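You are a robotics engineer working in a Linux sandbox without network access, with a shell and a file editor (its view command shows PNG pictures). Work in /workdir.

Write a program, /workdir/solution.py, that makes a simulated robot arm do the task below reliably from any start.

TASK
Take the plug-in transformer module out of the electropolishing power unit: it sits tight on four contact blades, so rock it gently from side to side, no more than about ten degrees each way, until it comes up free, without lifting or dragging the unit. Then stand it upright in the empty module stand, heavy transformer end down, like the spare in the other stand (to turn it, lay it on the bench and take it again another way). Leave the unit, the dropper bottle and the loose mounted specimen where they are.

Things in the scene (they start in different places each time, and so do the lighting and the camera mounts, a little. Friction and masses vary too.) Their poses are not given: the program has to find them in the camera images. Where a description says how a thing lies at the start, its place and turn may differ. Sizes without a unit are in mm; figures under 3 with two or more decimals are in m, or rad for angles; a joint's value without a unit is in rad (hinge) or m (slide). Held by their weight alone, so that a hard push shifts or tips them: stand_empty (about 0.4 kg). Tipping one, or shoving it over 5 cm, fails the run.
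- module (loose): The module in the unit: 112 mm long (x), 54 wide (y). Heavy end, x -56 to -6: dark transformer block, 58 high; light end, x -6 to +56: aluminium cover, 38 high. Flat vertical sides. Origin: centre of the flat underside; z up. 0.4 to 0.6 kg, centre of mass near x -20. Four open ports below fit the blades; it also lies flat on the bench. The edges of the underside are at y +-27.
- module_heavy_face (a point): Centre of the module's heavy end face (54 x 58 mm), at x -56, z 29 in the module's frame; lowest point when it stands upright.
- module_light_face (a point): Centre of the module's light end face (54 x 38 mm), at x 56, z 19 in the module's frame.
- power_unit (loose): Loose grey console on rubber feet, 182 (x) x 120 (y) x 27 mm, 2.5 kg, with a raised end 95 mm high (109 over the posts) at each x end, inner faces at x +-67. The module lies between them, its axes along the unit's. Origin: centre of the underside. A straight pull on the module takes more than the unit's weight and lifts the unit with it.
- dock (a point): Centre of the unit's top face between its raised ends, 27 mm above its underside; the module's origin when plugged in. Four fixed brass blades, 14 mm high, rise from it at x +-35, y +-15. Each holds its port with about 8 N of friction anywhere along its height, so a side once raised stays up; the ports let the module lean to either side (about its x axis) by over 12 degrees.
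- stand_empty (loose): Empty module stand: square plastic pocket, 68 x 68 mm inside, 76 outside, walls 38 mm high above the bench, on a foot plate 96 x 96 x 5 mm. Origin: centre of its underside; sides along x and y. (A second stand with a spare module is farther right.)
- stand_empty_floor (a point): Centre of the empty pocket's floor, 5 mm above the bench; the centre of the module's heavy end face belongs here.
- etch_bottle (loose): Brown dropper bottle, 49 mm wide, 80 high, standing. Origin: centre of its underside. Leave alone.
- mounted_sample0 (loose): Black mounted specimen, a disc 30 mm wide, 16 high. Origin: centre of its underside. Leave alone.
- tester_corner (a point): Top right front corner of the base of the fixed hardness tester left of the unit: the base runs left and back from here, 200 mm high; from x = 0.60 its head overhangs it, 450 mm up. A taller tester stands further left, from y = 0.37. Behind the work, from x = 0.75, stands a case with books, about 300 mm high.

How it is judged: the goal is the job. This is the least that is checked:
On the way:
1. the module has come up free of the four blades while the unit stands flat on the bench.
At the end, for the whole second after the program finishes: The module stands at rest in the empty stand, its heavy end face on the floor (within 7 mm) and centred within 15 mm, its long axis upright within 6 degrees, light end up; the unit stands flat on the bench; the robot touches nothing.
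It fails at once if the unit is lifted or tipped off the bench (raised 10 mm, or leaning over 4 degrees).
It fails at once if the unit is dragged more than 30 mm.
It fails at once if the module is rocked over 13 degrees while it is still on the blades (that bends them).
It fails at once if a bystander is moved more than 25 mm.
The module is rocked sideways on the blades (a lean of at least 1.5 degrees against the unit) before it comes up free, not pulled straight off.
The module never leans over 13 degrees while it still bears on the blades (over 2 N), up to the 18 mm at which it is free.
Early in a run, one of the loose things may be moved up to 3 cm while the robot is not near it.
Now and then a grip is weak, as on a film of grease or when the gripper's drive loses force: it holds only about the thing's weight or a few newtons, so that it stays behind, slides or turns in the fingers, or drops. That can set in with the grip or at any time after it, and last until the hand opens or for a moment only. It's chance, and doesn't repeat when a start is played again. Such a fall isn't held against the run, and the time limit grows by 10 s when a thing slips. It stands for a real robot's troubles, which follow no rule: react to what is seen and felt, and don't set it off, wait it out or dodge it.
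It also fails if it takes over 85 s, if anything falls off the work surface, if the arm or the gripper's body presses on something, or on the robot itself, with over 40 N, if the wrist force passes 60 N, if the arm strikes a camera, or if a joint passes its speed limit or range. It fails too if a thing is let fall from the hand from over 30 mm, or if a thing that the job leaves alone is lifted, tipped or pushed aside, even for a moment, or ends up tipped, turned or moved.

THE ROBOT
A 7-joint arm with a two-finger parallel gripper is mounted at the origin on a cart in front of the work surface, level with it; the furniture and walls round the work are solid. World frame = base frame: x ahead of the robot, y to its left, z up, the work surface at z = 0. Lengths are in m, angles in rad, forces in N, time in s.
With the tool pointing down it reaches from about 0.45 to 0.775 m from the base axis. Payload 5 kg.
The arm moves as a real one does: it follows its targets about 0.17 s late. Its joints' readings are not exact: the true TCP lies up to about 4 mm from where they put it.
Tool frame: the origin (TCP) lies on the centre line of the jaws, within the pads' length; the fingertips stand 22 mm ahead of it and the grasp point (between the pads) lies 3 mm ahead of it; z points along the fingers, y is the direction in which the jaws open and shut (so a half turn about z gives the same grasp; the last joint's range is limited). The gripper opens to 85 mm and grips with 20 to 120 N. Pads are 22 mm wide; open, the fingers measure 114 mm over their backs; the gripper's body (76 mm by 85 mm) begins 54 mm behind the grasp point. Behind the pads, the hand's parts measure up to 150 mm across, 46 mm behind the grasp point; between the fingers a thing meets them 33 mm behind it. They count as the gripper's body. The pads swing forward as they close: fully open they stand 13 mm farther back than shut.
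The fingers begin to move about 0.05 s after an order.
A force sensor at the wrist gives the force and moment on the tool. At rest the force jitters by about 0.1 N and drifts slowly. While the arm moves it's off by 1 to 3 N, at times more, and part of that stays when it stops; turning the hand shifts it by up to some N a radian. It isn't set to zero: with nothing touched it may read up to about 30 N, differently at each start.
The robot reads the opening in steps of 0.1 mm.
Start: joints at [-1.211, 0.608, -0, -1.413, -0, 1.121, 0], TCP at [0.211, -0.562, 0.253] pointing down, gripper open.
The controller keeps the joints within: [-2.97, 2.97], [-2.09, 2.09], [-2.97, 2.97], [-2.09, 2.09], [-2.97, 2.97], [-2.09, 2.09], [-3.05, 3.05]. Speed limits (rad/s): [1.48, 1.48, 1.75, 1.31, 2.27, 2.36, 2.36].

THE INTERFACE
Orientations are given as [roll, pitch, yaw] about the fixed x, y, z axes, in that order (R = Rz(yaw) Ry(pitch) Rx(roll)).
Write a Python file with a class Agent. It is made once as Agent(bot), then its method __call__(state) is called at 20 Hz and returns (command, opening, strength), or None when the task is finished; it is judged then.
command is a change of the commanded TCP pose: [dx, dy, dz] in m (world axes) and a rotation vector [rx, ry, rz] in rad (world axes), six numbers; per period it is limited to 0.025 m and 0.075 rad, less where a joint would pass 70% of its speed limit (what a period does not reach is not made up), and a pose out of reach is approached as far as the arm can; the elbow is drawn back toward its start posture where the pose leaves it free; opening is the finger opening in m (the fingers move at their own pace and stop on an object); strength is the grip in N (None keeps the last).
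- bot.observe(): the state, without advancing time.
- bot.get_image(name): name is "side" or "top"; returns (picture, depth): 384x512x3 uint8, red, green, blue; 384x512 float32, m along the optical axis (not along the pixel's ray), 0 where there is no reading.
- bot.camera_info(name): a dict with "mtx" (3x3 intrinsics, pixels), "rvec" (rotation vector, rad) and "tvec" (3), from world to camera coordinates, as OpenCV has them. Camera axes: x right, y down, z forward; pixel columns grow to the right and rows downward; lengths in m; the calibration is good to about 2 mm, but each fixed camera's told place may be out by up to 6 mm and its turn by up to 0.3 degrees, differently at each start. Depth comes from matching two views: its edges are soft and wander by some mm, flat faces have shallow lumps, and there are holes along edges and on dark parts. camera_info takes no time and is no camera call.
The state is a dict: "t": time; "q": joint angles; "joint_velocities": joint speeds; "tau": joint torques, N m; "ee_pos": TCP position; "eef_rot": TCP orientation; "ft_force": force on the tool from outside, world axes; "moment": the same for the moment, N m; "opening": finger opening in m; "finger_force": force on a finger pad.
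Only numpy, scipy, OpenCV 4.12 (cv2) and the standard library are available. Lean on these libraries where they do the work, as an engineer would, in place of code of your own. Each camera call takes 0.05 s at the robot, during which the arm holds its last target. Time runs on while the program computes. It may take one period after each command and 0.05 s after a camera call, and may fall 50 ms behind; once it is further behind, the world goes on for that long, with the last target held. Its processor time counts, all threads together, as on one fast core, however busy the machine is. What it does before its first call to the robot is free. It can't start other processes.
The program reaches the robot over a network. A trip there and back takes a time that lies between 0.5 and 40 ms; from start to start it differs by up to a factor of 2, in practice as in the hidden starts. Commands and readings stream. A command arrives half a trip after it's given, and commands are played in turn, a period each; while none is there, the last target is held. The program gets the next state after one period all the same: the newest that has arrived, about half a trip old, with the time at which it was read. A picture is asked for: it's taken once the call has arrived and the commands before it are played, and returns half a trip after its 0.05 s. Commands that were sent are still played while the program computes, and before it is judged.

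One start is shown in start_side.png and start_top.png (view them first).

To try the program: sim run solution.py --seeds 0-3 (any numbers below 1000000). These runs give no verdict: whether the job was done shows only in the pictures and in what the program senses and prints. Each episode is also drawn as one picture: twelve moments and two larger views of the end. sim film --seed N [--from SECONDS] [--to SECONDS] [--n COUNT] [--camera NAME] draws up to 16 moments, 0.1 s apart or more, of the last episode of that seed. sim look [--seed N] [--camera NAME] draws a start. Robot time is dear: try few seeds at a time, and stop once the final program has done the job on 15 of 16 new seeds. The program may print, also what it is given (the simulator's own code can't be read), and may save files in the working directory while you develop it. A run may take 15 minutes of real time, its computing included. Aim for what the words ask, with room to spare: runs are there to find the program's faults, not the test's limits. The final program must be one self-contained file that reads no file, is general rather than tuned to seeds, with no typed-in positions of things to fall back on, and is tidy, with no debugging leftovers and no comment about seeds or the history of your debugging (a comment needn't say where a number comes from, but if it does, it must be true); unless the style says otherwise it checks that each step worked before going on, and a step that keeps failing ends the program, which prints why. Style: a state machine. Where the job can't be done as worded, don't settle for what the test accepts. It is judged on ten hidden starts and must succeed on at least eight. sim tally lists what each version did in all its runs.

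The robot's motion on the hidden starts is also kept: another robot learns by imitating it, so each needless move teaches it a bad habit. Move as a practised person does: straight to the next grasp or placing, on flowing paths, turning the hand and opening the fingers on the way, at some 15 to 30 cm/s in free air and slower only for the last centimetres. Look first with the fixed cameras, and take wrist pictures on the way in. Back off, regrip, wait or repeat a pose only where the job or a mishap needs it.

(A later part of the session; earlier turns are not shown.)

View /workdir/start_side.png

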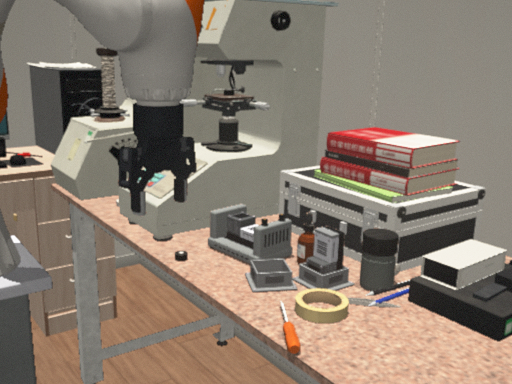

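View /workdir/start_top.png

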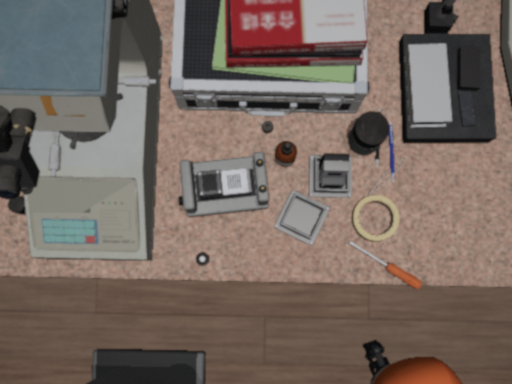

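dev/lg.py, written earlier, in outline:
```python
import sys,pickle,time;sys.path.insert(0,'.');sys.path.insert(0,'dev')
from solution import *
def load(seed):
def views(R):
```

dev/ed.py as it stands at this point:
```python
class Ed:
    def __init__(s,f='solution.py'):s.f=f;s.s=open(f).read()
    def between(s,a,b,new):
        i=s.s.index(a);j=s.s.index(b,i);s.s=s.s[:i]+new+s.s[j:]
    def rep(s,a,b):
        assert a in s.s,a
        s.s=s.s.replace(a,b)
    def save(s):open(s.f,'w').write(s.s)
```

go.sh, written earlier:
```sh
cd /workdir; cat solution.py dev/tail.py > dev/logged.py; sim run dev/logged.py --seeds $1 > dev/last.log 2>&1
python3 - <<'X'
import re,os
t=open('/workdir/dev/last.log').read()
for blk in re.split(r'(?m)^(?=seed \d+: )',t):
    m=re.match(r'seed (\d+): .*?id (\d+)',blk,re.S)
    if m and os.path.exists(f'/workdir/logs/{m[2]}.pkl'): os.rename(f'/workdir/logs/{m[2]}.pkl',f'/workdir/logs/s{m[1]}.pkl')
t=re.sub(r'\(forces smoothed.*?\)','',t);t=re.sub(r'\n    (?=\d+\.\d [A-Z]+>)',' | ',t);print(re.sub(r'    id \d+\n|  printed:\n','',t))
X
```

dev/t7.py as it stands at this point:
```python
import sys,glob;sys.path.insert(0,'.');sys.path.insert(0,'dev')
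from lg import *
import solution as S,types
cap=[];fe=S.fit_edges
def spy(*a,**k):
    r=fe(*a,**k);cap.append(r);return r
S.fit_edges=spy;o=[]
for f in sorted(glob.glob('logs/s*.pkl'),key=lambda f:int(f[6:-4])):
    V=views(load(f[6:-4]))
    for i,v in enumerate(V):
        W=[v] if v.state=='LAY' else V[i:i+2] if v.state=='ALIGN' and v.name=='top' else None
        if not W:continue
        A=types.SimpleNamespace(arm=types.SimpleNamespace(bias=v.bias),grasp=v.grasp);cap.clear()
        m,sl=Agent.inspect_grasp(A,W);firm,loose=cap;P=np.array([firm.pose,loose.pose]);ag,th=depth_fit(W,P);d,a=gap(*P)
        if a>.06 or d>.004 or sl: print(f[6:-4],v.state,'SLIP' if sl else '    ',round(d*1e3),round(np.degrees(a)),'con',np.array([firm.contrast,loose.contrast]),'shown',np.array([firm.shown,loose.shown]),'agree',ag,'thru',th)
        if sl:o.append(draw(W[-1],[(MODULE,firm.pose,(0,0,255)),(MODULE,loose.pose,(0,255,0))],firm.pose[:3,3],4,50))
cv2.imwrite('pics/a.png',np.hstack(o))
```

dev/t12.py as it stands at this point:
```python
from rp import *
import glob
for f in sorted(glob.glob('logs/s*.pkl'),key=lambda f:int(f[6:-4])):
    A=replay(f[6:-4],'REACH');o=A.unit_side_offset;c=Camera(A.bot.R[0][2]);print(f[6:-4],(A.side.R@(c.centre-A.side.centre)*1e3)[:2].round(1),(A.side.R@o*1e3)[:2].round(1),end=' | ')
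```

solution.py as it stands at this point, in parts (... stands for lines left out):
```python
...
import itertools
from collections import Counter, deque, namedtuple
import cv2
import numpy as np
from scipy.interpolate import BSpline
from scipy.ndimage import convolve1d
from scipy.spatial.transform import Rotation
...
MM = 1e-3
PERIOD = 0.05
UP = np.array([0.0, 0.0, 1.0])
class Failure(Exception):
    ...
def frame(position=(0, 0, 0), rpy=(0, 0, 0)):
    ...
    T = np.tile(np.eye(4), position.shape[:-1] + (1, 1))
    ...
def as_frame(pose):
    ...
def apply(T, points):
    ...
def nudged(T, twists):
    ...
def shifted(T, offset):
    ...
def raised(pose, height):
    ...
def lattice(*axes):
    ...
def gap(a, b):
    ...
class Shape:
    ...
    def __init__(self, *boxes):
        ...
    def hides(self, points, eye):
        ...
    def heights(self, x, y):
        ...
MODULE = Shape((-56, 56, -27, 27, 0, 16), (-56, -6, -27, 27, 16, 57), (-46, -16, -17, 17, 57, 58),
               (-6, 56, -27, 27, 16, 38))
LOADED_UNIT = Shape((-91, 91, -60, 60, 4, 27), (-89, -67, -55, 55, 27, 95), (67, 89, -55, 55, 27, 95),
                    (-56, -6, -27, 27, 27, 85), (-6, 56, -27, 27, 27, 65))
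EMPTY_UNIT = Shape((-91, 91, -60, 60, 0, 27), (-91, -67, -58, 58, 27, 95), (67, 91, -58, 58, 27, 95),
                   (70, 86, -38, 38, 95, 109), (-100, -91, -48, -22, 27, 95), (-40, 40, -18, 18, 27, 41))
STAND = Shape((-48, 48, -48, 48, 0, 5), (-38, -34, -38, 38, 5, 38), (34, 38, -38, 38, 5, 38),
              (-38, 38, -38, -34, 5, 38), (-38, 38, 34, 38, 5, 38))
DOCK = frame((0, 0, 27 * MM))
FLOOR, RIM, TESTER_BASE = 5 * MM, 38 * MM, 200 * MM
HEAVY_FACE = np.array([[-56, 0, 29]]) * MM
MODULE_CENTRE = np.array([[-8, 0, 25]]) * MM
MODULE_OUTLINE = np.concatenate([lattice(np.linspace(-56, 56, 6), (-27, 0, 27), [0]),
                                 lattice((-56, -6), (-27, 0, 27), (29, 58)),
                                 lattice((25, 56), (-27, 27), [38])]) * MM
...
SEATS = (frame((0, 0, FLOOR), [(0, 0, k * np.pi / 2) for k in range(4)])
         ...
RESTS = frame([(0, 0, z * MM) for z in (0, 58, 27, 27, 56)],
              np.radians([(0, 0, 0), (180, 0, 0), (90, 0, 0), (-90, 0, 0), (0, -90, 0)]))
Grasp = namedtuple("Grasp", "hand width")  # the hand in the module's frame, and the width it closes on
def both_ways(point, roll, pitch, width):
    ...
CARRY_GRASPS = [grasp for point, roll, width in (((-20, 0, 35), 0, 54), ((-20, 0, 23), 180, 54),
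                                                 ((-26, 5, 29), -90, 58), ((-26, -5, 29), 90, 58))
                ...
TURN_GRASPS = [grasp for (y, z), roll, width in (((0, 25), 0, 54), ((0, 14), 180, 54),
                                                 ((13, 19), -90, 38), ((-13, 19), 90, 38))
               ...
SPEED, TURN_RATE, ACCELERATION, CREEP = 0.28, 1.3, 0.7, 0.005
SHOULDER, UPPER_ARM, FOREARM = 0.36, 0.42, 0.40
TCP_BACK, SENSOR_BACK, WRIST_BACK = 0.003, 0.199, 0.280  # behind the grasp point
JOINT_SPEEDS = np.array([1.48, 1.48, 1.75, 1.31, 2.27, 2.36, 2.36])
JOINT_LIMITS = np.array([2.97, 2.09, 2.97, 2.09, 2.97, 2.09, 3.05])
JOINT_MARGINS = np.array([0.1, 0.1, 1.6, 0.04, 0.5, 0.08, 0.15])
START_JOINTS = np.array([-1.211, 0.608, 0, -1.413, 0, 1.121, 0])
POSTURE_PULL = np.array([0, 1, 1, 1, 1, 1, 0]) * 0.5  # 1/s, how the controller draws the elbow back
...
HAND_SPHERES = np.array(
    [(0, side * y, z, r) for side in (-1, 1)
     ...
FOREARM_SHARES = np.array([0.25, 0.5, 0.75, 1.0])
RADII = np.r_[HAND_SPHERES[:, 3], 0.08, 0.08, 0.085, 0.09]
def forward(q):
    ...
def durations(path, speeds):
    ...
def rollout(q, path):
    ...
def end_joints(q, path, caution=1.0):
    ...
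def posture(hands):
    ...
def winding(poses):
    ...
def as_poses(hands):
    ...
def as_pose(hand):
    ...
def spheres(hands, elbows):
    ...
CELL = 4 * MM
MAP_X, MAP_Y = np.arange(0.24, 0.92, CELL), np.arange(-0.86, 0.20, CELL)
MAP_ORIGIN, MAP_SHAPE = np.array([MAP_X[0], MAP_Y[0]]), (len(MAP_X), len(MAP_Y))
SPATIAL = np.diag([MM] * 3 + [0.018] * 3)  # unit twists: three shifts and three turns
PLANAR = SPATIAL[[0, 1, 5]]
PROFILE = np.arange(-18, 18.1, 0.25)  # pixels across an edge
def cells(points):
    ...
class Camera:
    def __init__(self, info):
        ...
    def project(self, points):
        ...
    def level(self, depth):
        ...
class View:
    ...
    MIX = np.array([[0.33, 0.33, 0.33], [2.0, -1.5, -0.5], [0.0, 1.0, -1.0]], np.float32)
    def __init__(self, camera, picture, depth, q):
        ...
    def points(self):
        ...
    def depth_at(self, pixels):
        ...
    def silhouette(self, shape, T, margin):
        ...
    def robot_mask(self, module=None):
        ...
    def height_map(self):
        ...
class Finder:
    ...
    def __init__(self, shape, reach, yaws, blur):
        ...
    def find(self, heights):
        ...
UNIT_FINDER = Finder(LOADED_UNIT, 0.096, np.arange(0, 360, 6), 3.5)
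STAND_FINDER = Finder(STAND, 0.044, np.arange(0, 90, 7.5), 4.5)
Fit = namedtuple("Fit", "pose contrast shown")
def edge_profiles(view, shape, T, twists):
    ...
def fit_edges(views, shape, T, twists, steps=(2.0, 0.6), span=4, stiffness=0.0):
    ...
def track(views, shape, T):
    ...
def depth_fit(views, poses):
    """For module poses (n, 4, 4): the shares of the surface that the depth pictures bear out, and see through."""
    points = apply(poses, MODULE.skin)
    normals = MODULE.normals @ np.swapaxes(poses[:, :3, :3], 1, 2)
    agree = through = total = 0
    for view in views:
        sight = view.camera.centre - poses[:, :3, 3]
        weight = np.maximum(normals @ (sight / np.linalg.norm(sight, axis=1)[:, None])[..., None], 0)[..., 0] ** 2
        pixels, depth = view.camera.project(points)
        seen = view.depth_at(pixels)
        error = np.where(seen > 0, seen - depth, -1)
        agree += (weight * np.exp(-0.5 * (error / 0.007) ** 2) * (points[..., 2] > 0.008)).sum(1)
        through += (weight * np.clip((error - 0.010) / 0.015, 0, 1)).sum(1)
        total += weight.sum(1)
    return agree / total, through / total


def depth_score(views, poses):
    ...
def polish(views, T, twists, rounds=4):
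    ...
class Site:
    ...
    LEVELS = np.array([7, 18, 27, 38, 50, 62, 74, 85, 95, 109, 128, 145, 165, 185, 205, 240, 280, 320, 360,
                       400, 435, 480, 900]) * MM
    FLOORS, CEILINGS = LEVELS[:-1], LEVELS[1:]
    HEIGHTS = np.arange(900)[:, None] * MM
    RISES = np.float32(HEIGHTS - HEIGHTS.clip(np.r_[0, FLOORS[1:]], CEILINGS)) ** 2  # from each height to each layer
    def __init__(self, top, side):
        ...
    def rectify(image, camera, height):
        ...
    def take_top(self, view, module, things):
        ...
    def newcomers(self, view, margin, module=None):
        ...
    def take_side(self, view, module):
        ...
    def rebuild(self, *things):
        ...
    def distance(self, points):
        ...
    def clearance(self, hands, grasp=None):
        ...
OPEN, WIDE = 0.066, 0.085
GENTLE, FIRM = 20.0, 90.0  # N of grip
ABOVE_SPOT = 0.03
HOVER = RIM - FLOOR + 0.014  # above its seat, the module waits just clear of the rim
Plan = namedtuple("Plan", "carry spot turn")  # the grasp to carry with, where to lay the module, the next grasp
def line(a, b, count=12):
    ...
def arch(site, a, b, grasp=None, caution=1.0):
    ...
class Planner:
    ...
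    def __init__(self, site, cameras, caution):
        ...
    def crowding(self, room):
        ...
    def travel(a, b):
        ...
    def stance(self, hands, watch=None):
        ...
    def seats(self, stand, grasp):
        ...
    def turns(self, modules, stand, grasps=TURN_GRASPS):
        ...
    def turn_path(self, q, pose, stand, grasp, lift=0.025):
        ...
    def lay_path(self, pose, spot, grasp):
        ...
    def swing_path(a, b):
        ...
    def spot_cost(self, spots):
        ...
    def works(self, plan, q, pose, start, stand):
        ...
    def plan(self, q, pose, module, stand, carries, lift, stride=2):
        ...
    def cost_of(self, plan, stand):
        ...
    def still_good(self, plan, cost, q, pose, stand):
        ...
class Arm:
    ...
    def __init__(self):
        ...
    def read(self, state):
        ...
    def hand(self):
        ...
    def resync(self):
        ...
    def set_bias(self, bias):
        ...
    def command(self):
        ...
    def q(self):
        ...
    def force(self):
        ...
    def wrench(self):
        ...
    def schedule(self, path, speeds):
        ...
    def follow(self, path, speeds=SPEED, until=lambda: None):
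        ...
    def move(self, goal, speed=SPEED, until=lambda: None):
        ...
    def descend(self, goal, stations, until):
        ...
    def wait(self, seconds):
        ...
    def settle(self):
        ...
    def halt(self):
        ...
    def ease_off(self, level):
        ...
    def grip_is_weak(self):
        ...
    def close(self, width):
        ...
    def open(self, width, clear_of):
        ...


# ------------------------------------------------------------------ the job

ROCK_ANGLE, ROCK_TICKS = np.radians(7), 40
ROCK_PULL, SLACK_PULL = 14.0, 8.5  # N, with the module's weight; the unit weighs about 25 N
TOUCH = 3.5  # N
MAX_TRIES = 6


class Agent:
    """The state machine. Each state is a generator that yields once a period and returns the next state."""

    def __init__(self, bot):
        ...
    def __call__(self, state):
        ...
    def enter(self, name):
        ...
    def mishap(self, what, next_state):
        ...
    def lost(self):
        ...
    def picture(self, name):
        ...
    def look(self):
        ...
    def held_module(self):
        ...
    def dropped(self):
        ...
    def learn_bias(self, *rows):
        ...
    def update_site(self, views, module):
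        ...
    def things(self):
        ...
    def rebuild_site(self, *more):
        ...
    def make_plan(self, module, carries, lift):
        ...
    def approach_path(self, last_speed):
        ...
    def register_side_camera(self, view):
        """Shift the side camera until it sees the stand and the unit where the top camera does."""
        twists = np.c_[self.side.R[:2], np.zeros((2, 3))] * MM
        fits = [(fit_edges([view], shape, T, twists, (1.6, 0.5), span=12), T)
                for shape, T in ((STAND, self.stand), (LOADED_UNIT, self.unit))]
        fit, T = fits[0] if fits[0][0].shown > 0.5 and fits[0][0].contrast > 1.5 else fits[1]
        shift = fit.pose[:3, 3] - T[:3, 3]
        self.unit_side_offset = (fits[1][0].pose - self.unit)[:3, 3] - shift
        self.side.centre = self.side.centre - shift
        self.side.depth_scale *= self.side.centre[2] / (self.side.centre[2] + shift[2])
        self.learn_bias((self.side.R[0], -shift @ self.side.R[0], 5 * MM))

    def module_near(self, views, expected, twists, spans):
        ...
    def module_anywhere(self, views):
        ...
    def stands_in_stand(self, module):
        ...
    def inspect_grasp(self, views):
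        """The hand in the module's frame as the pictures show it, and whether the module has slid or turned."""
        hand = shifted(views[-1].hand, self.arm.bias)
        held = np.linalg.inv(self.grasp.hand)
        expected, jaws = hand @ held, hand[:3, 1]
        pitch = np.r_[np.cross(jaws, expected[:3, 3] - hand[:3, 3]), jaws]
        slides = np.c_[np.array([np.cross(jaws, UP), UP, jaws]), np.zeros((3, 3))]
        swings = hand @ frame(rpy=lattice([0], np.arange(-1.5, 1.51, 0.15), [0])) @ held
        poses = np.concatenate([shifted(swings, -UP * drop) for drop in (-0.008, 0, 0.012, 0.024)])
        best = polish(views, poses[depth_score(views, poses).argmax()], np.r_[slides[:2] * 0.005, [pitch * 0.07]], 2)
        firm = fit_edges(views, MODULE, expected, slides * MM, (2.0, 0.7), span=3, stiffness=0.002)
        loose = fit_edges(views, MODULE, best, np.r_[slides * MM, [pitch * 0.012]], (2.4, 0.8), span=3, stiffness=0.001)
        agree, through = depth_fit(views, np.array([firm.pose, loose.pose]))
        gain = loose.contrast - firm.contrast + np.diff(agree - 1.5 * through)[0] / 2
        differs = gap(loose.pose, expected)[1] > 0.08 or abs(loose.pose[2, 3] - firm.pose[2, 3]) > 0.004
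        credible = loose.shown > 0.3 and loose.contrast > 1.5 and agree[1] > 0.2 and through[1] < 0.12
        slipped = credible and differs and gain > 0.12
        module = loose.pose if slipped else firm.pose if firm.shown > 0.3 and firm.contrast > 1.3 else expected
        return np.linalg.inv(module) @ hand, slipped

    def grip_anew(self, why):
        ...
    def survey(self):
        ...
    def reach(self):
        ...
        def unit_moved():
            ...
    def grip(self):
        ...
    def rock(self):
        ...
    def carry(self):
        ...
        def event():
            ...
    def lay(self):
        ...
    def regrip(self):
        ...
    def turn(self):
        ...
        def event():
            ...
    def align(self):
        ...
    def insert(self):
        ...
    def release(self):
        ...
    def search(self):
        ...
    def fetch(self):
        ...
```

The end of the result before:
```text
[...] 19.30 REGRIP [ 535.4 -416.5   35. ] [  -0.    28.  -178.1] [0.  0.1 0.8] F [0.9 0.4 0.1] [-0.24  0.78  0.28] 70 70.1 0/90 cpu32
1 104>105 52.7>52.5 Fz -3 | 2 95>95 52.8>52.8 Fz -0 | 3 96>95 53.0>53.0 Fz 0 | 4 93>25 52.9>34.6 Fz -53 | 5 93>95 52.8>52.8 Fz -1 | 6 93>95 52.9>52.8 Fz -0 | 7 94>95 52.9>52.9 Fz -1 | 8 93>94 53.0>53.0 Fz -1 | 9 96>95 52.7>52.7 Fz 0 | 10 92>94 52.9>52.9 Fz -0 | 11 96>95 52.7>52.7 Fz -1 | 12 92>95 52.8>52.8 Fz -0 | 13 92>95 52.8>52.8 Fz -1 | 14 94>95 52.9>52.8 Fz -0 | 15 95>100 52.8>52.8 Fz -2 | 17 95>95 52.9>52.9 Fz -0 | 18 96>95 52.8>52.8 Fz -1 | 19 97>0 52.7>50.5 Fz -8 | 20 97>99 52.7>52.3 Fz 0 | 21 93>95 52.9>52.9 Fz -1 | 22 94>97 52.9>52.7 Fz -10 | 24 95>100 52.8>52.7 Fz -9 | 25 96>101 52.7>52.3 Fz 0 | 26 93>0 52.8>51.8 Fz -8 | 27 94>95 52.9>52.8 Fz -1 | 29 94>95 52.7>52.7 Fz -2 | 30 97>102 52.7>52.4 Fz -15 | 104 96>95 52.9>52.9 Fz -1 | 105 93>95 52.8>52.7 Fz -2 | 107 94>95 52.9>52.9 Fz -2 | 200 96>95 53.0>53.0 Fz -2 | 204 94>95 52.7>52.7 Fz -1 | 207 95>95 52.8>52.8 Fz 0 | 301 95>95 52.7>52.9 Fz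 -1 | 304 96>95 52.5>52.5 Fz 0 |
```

```bash
cd /workdir; cat > dev/t14.py <<'X'
from lg import *
o=[]
for s in (30,25,24,22,15,104,207):
    V=[v for v in views(load(s)) if v.state=='ALIGN'][:2];W=V[:1];v=V[0]
    hand=shifted(v.hand,v.bias);held=np.linalg.inv(v.grasp.hand);jaws=hand[:3,1];sg=np.sign(v.grasp.hand[1,1]);rows=[];Ps=[]
    for a in np.arange(-.1,1.0,.1):
        T=hand@frame(rpy=(0,-a*sg,0))@held;pitch=np.r_[np.cross(jaws,T[:3,3]-hand[:3,3]),jaws]
        sl=np.c_[np.array([np.cross(jaws,UP),jaws]),np.zeros((2,3))]
        t=time.time();F=fit_edges(W,MODULE,T,np.r_[sl*MM,[pitch*.02]],(1.5,),(4,4,2),.002);ag,th=depth_fit(W,F.pose[None]);rows.append((np.degrees(a),F.contrast,F.shown,ag[0],th[0]));Ps.append(F.pose)
    rows=np.array(rows);print(s,time.time()-t);print(rows.T);k=(rows[:,1]+(rows[:,3]-1.5*rows[:,4])/2).argmax()
    d=cv2.applyColorMap((np.where(v.depth>0,v.points()[...,2],0)*1400).clip(0,255).astype('u1'),cv2.COLORMAP_TURBO);d[v.depth==0]=255
    a=draw(v,[(MODULE,Ps[k],(0,255,0))],Ps[1][:3,3],4,35);b=draw(v,[],Ps[1][:3,3],4,35);v.picture=d[...,::-1];o.append(np.vstack([a,b,draw(v,[],Ps[1][:3,3],4,35)]))
cv2.imwrite('pics/a.png',np.hstack(o))
X
OMP_NUM_THREADS=1 python3 dev/t14.py
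```

View /workdir/pics/a.png

```text
30 0.002657175064086914
[[-5.73  0.    5.73 11.46 17.19 22.92 28.65 34.38 40.11 45.84 51.57]
 [ 1.9   1.96  1.83  1.93  2.13  1.68  1.4   1.58  1.47  1.36  1.38]
 [ 0.75  0.66  0.7   0.69  0.8   0.8   0.89  0.89  0.9   0.93  0.94]
 [ 0.43  0.42  0.48  0.51  0.51  0.45  0.26  0.17  0.18  0.23  0.2 ]
 [ 0.27  0.27  0.09  0.1   0.1   0.16  0.35  0.43  0.49  0.53  0.57]]
25 0.002911090850830078
[[-5.73  0.    5.73 11.46 17.19 22.92 28.65 34.38 40.11 45.84 51.57]
 [ 1.96  1.84  1.89  2.01  1.67  1.47  1.97  2.04  1.92  1.81  1.82]
 [ 0.75  0.76  0.7   0.68  0.72  0.84  0.85  0.88  0.88  0.9   0.91]
 [ 0.34  0.34  0.3   0.29  0.28  0.12  0.24  0.23  0.21  0.21  0.2 ]
 [ 0.37  0.4   0.33  0.33  0.22  0.35  0.31  0.34  0.38  0.48  0.56]]
24 0.002192258834838867
[[-5.73  0.    5.73 11.46 17.19 22.92 28.65 34.38 40.11 45.84 51.57]
 [ 1.81  2.11  2.14  2.02  2.15  2.38  2.25  1.87  1.49  1.51  1.53]
 [ 0.74  0.89  0.94  0.83  0.9   1.    1.    1.    1.    1.    1.  ]
 [ 0.43  0.46  0.46  0.5   0.53  0.58  0.48  0.39  0.22  0.22  0.19]
 [ 0.18  0.27  0.27  0.37  0.01  0.01  0.1   0.21  0.38  0.43  0.53]]
22 0.00229644775390625
[[-5.73  0.    5.73 11.46 17.19 22.92 28.65 34.38 40.11 45.84 51.57]
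 [ 1.91  1.99  2.02  1.63  1.3   1.64  1.69  1.73  1.83  1.78  1.8 ]
 [ 0.45  0.49  0.48  0.53  0.62  0.77  0.79  0.78  0.76  0.74  0.71]
 [ 0.54  0.66  0.65  0.65  0.34  0.24  0.19  0.17  0.2   0.2   0.23]
 [ 0.03  0.01  0.01  0.03  0.26  0.11  0.18  0.19  0.24  0.26  0.25]]
15 0.003358125686645508
[[-5.73  0.    5.73 11.46 17.19 22.92 28.65 34.38 40.11 45.84 51.57]
 [ 1.96  1.98  2.05  2.    1.96  1.43  1.27  1.42  1.53  1.57  1.74]
 [ 0.51  0.66  0.69  0.74  0.77  0.77  0.84  0.86  0.89  0.91  0.94]
 [ 0.57  0.76  0.68  0.68  0.59  0.59  0.3   0.31  0.2   0.21  0.22]
 [ 0.04  0.05  0.03  0.03  0.05  0.07  0.3   0.4   0.49  0.47  0.51]]
104 0.0022361278533935547
[[-5.73  0.    5.73 11.46 17.19 22.92 28.65 34.38 40.11 45.84 51.57]
 [ 2.1   2.11  1.97  2.2   1.6   1.33  1.25  1.32  1.38  1.4   1.34]
 [ 0.38  0.42  0.53  0.54  0.62  0.66  0.65  0.68  0.68  0.71  0.66]
 [ 0.35  0.35  0.31  0.3   0.25  0.15  0.16  0.15  0.13  0.12  0.12]
 [ 0.    0.    0.01  0.04  0.07  0.12  0.18  0.25  0.36  0.38  0.43]]
207 0.003292083740234375
[[-5.73  0.    5.73 11.46 17.19 22.92 28.65 34.38 40.11 45.84 51.57]
 [ 2.01  1.96  2.09  1.99  1.7   1.46  1.37  1.39  1.41  1.37  1.26]
 [ 0.49  0.51  0.57  0.65  0.77  0.8   0.84  0.86  0.88  0.9   0.94]
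 [ 0.63  0.7   0.69  0.68  0.62  0.59  0.21  0.23  0.22  0.22  0.17]
 [ 0.    0.01  0.08  0.08  0.04  0.09  0.23  0.3   0.43  0.44  0.55]]
```

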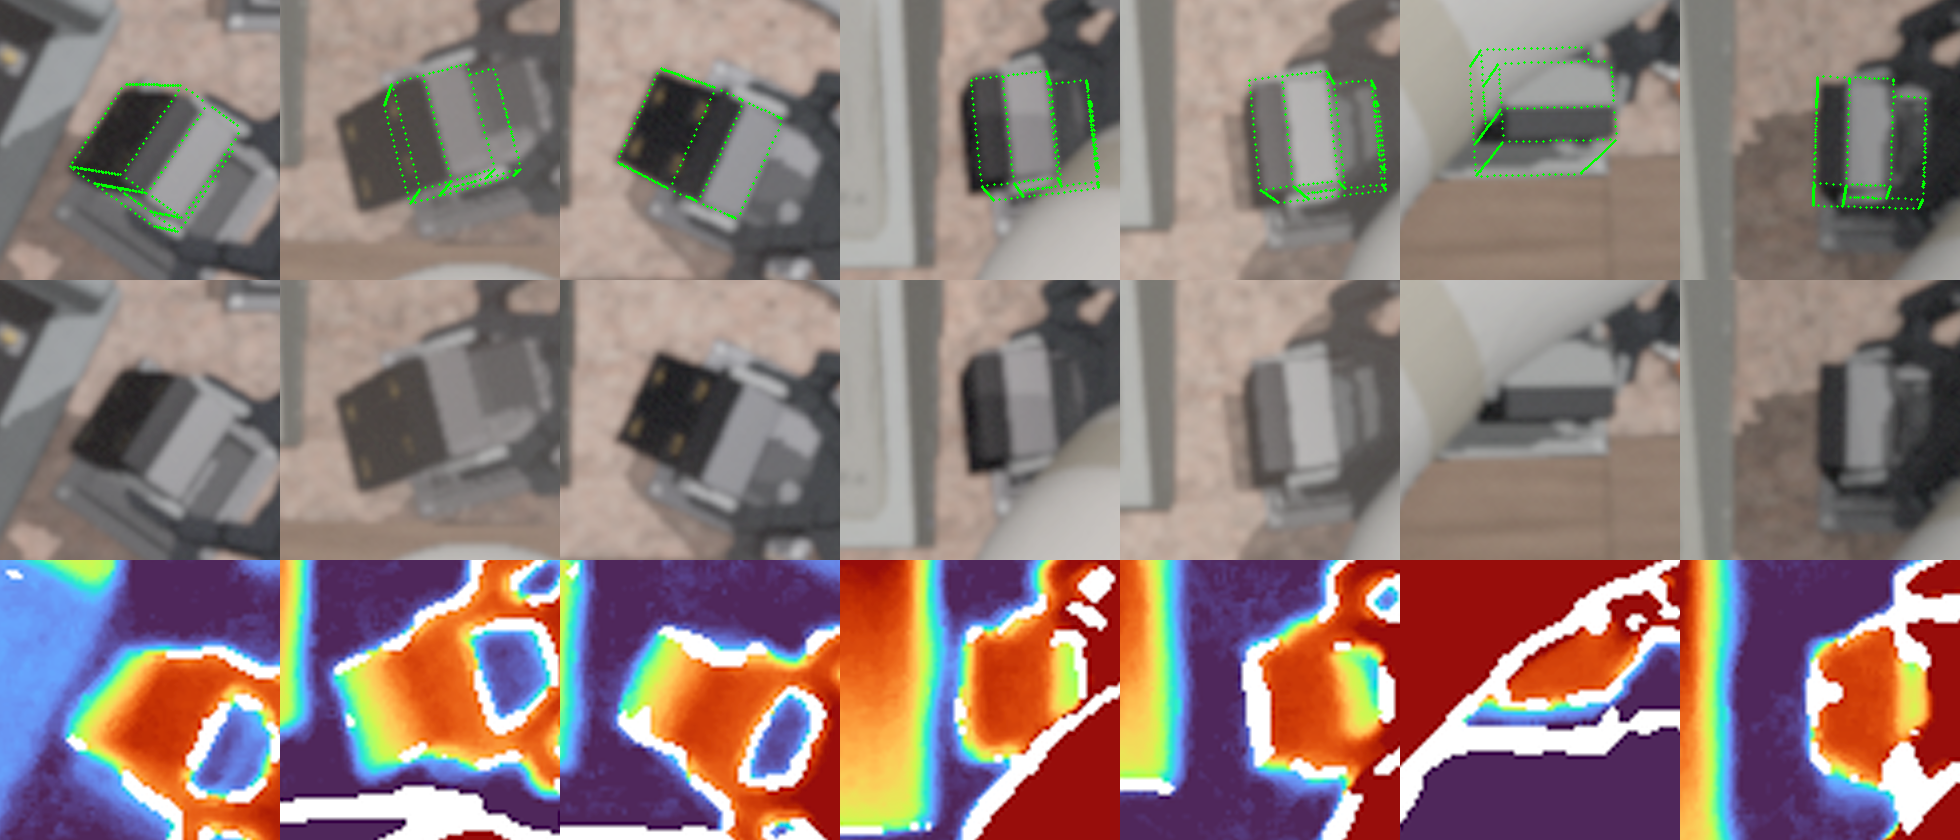

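```bash
cd /workdir; python3 - <<'X'
import sys;sys.path.insert(0,'dev')
from ed import Ed
e=Ed()
e.rep("agree = through = total = 0","agree = through = 0")
e.rep("""        pixels, depth = view.camera.project(points)
        seen = view.depth_at(pixels)
        error""","""        weight /= weight.sum(1, keepdims=True) * len(views)
        pixels, depth = view.camera.project(points)
        seen = view.depth_at(pixels)
        error""")
e.rep("""        total += weight.sum(1)
    return agree / total, through / total
""","""    return agree, through
""")
e.between("        poses = np.concatenate([shifted(swings","        credible =","""        poses = np.concatenate([shifted(swings, -UP * drop) for drop in (-0.008, 0, 0.012, 0.024)])
        scores = depth_score(views, poses).reshape(-1, len(swings))
        fits = [fit_edges(views, MODULE, expected, slides * MM, (2.0, 0.7), span=3, stiffness=0.002)]
        for k in np.argsort(-scores.max(0))[:4]:
            guess = poses[scores[:, k].argmax() * len(swings) + k]
            guess = polish(views, guess, np.r_[slides[:2] * 0.005, [pitch * 0.05]], 1)
            fits.append(fit_edges(views, MODULE, guess, np.r_[slides * MM, [pitch * 0.012]], (2.4, 0.8), 3, 0.001))
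        agree, through = depth_fit(views, np.array([fit.pose for fit in fits]))
        merit = np.array([fit.contrast for fit in fits]) + (agree - 1.5 * through) / 2
        k = 1 + merit[1:].argmax()
        firm, loose = fits[0], fits[k]
        differs = gap(loose.pose, expected)[1] > 0.08 or abs(loose.pose[2, 3] - firm.pose[2, 3]) > 0.004
""")
e.rep("agree[1] > 0.2 and through[1] < 0.12","agree[k] > 0.18 and through[k] < 0.12")
e.rep("slipped = credible and differs and gain > 0.12","slipped = credible and differs and merit[k] > merit[0] + 0.12")
e.between("        fits = [(fit_edges([view], shape","        self.side.centre = self.side.centre - shift","""        unit = fit_edges([view], LOADED_UNIT, self.unit, twists, (1.6, 0.5), span=12)
        shift = unit_shift = (unit.pose - self.unit)[:3, 3]
        stand = fit_edges([view], STAND, shifted(self.stand, shift), twists, (1.2, 0.5), stiffness=0.003)
        if stand.shown > 0.5 and stand.contrast > 1.5:
            shift = (stand.pose - self.stand)[:3, 3]
        self.unit_side_offset = unit_shift - shift
""")
e.rep('"""Shift the side camera until it sees the stand and the unit where the top camera does."""','"""Shift the side camera until it sees the unit, and then the stand, where the top camera does."""')
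e.save()
X
cat > dev/t7.py <<'X'
import sys,glob;sys.path.insert(0,'.');sys.path.insert(0,'dev')
from lg import *
import solution as S,types
o=[];TT=[]
def tr(fr,ev,arg):
    if fr.f_code.co_name!='inspect_grasp':return None
    def loc(fr,ev,arg):
        global L
        if ev=='return':L=dict(fr.f_locals)
        return loc
    return loc
for f in sorted(glob.glob('logs/s*.pkl'),key=lambda f:int(f[6:-4])):
    V=views(load(f[6:-4]))
    for i,v in enumerate(V):
        W=[v] if v.state=='LAY' else V[i:i+2] if v.state=='ALIGN' and v.name=='top' else None
        if not W:continue
        A=types.SimpleNamespace(arm=types.SimpleNamespace(bias=v.bias),grasp=v.grasp)
        t=time.time();sys.settrace(tr);m,sl=Agent.inspect_grasp(A,W);sys.settrace(None);TT.append((len(W),time.time()-t));firm,loose,k=L['firm'],L['loose'],L['k'];d,a=gap(firm.pose,loose.pose);g=L['merit'][k]-L['merit'][0]
        if sl or (L['differs'] and g>.04 and loose.shown>.3): print(f[6:-4],v.state,'SLIP' if sl else '    ',round(d*1e3),round(np.degrees(a)),'gain %.2f'%g,'con',np.array([firm.contrast,loose.contrast]),'shown',np.array([firm.shown,loose.shown]),'agree',L['agree'][[0,k]],'thru',L['through'][[0,k]])
        if sl:o.append(np.vstack([draw(w,[(MODULE,firm.pose,(0,0,255)),(MODULE,loose.pose,(0,255,0))],firm.pose[:3,3],2,45) for w in (W[0],W[-1])]))
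TT=np.array(TT);print([TT[TT[:,0]==n,1].mean() for n in(1,2)])
cv2.imwrite('pics/a.png',np.hstack(o))
X
OMP_NUM_THREADS=1 python3 dev/t7.py; OMP_NUM_THREADS=1 python3 dev/t12.py
```

View /workdir/pics/a.png

```text
1 ALIGN SLIP 13 0 gain 0.38 con [1.59 1.86] shown [0.94 0.96] agree [0.45 0.6 ] thru [0.08 0.04]
4 LAY      49 74 gain 0.09 con [1.54 1.67] shown [0.59 0.54] agree [0.3  0.29] thru [0.01 0.06]
12 LAY SLIP 19 19 gain 0.12 con [1.8  2.03] shown [0.93 0.75] agree [0.75 0.52] thru [0.07 0.07]
15 ALIGN SLIP 11 9 gain 0.64 con [1.44 1.86] shown [0.72 0.74] agree [0.42 0.65] thru [0.17 0.03]
22 ALIGN SLIP 11 11 gain 0.39 con [1.52 1.77] shown [0.53 0.72] agree [0.41 0.59] thru [0.07 0.  ]
24 ALIGN SLIP 23 24 gain 0.78 con [1.82 2.2 ] shown [0.8 1. ] agree [0.2  0.41] thru [0.43 0.04]
25 ALIGN SLIP 21 23 gain 1.08 con [1.43 2.  ] shown [0.96 0.9 ] agree [0.21 0.6 ] thru [0.44 0.03]
27 ALIGN SLIP 10 6 gain 0.12 con [1.73 1.76] shown [0.73 0.77] agree [0.42 0.5 ] thru [0.14 0.08]
30 ALIGN SLIP 16 13 gain 0.19 con [1.97 2.03] shown [0.74 0.74] agree [0.21 0.27] thru [0.15 0.02]
30 ALIGN SLIP 15 15 gain 0.28 con [1.87 2.09] shown [0.67 0.77] agree [0.3  0.31] thru [0.09 0.01]
103 LAY      56 70 gain 0.44 con [1.33 1.49] shown [0.98 0.63] agree [0.09 0.07] thru [0.61 0.21]
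105 ALIGN SLIP 5 3 gain 0.14 con [1.78 1.92] shown [0.69 0.77] agree [0.67 0.67] thru [0.03 0.02]
301 ALIGN SLIP 7 5 gain 0.43 con [1.72 2.02] shown [0.94 0.89] agree [0.52 0.65] thru [0.11 0.02]
304 ALIGN      10 9 gain 0.09 con [1.8  1.86] shown [0.72 0.74] agree [0.65 0.65] thru [0.04 0.  ]
[np.float64(0.04284425757148049), np.float64(0.06937111678876375)]
1 [12.9  6.2] [0.  0.7] | 2 [-5.  -3.2] [-1.9  0. ] | 3 [1.2 3.6] [-1.2  1.2] | 4 [6.  2.4] [-1.7  2.9] | 5 [-4.1 -2.3] [4.1 1.2] | 6 [-0.9 -4.5] [-1.2  2.4] | 7 [-7.8  1.5] [-0.2  1.2] | 8 [5.2 3.3] [1.2 3.6] | 9 [-10.7   5.3] [-0.  -0.5] | 10 [-2.2 -1.7] [-3.6  1.2] | 11 [ 4.7 -7.1] [1.2 0.7] | 12 [-4.4  2.6] [-0.5  1.2] | 13 [-5.3  3.7] [5.3 0. ] | 14 [1.6 5.1] [-0.   2.4] | 15 [1.3 4.5] [-2.4  2.4] | 16 [1.6 0. ] [0. 0.] | 17 [3.1 4.8] [ 1.2 -0. ] | 18 [-1.2 -0.7] [1.2 1.2] | 19 [-0.5  3.1] [0.5 1.2] | 20 [-0.7  0.6] [-3.1  2.1] | 21 [-3.8 13. ] [ 0.5 -0.7] | 22 [ 0.  -0.7] [0.5 1.2] | 23 [-6.6  1.6] [ 0.7 -0.5] | 24 [9.  8.4] [-0.5  1.2] | 25 [ 2.8 -5.3] [-1.2 -0. ] | 26 [5.1 3.6] [2.4 1.2] | 27 [-0.6  1.8] [-0.5  1.9] | 28 [1.  6.2] [-0.5  2.9] | 29 [ 5.5 -0.1] [-1.7  1.7] | 30 [ 4.4 -0.7] [-1.2  0.7] | 103 [-4.1  0. ] [-0.2  0.5] | 104 [4.3 2.4] [0.  2.4] | 105 [7.3 9.6] [ 0.7 -0. ] | 107 [-10.2   2.2] [-0.5  0.5] | 200 [-2.3 -4.6] [0.7 2.4] | 204 [-4.7  0.3] [-1.2  2.9] | 207 [-3.7  2.7] [0. 0.] | 301 [-5.3 -5.4] [5.3 1.7] | 304 [8.5 4.5] [0.  1.9] |
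```

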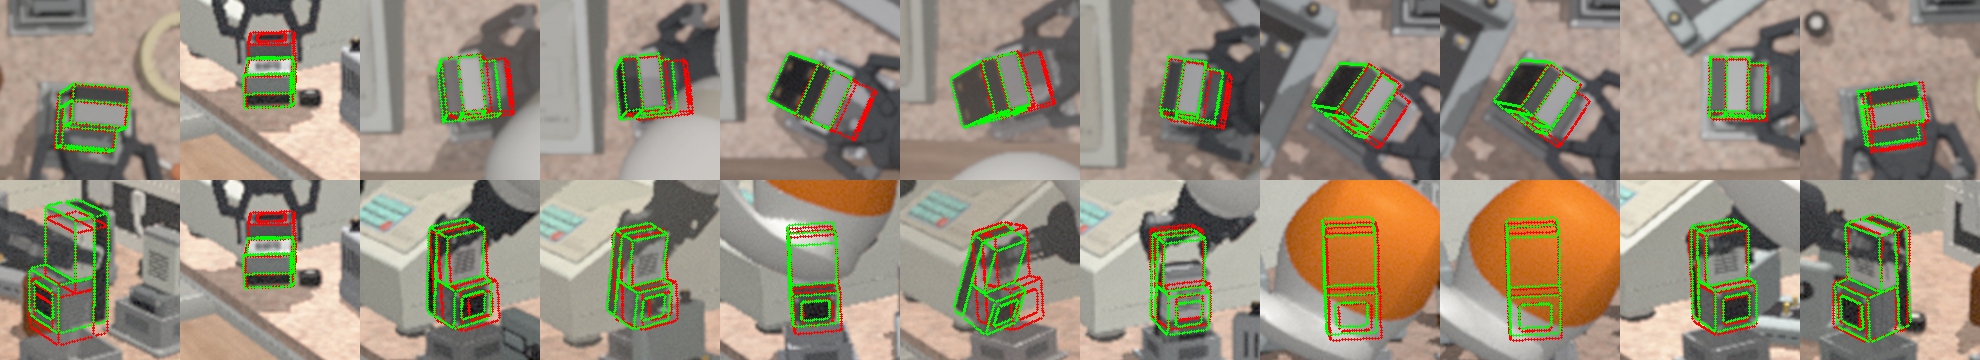

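```bash
cd /workdir; python3 - <<'X'
import sys;sys.path.insert(0,'dev')
from ed import Ed
e=Ed()
e.rep("""        merit = np.array([fit.contrast for fit in fits]) + (agree - 1.5 * through) / 2
""","""        support = agree - 1.5 * through
        merit = np.array([fit.contrast for fit in fits]) + support / 2
""")
e.rep("""        slipped = credible and differs and merit[k] > merit[0] + 0.12
""","""        proof = 0.05 if self.tries["INSERT"] else 0.16  # having met the rim makes a slip more likely
        slipped = credible and differs and support[k] > support[0] and merit[k] > merit[0] + proof
""")
e.rep("MAX_TRIES = 6","MAX_TRIES = 9")
e.save()
X
sed -i 's/grasp=v.grasp)/grasp=v.grasp,tries={"INSERT":0})/' dev/t7.py; OMP_NUM_THREADS=1 python3 dev/t7.py | grep SLIP | cut -c1-40; OMP_NUM_THREADS=1 python3 dev/t3.py 16 17 19 23 26 27 29 2>&1 | grep '^[0-9]';  bash dev/go.sh 30,304
```

```text
1 ALIGN SLIP 13 0 gain 0.38 con [1.59 1.
15 ALIGN SLIP 11 9 gain 0.64 con [1.44 1
22 ALIGN SLIP 11 11 gain 0.39 con [1.52 
24 ALIGN SLIP 23 24 gain 0.78 con [1.82 
25 ALIGN SLIP 21 23 gain 1.08 con [1.43 
30 ALIGN SLIP 16 13 gain 0.19 con [1.97 
30 ALIGN SLIP 15 15 gain 0.28 con [1.87 
301 ALIGN SLIP 7 5 gain 0.43 con [1.72 2
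16 0.15 None
17 0.17 (array([ 568., -331.,   43.]), array([ -1.,   2., 177.]), array([0.56]))
19 0.28 (array([ 611., -221.,    0.]), array([  0.,   0., 127.]), array([0.49]))
23 0.19 (array([ 451., -454.,   27.]), array([-90.,   0., 114.]), array([0.69]))
26 0.21 (array([ 473., -295.,   53.]), array([ 86., -33., 101.]), array([0.62]))
27 0.2 (array([ 506., -169.,   56.]), array([ 86., -90.,   0.]), array([0.67]))
29 0.28 (array([ 432., -324.,    0.]), array([  0.,   0., 120.]), array([0.59]))
seed 30: ran (22.84 s, 0.91 s of it while the program computed)
  peaks : {'wrist_N': 21.84, 'joint_speed': 0.59}
    id 142249 | 0.0 BI>AS [-1.8  1.3]
      plan [ 0.624 -0.204] -24 a 16 cost 8.2 | 0.0 SURVEY>REACH | 3.6 REACH>GRIP | 0.0 BI>AS [-4.4 -3. ] | 4.9 GRIP>ROCK | 7.9 ROCK>CARRY | 10.1 CARRY>LAY stand MOVED [17.7 12.5] 0.0deg | 0.0 IN>HAND [-0.1  1.5  2. ] 0.0  | 13.2 LAY>REGRIP w 5.3 | 13.9 REGRIP>TURN | 17.6 TURN>ALIGN | 0.0 IN>HAND [-0.2  3.4  0.6] 0.0  | 17.8 ALIGN>INSERT shift [ 0.2 -3.4 -0.6] rot [ 0.  0. -0.] | 20.4 INSERT>RELEASE dz 0.2 F [ 0.5  0.4 11. ] | 21.4 RELEASE>DONE
    Done: the module stands in the stand.
seed 304: ran (25.3 s, 0.68 s of it while the program computed)
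  peaks : {'wrist_N': 26.71, 'joint_speed': 0.59}
    id 335639 | 0.0 BI>AS [-3.5  2.4]
      plan [ 0.432 -0.54 ] 144 a 34 cost 7.5 | 0.0 SURVEY>REACH | 3.4 REACH>GRIP | 0.0 BI>AS [-3.5  2.4] | 4.6 GRIP>ROCK
    8.0 s, ROCK: the grip slipped on the module; going to GRIP. | 8.0 ROCK>GRIP | 9.0 GRIP>ROCK | 10.5 ROCK>CARRY | 13.2 CARRY>LAY stand MOVED [19. -4.] 1.0deg | 0.0 IN>HAND [ 6.5 -2.4  1.4] 0.0  | 15.7 LAY>REGRIP w 4.7 | 0.0 BI>AS [0.  6.9] | 16.9 REGRIP>TURN stand MOVED [ 7.3 -5.3] 0.8deg | 19.9 TURN>ALIGN | 0.0 IN>HAND [-0.8  2.7  4. ] 0.0  | 20.2 ALIGN>INSERT shift [ 0.8 -2.7 -4. ] rot [0. 0. 0.] | 22.9 INSERT>RELEASE dz 2.1 F [-0.2  0.3 11.3] | 23.8 RELEASE>DONE
    Done: the module stands in the stand.
seed 30 drawn, picture: /workdir/pics/film_103_30.png
seed 304 drawn, picture: /workdir/pics/film_103_304.png
2 run
```

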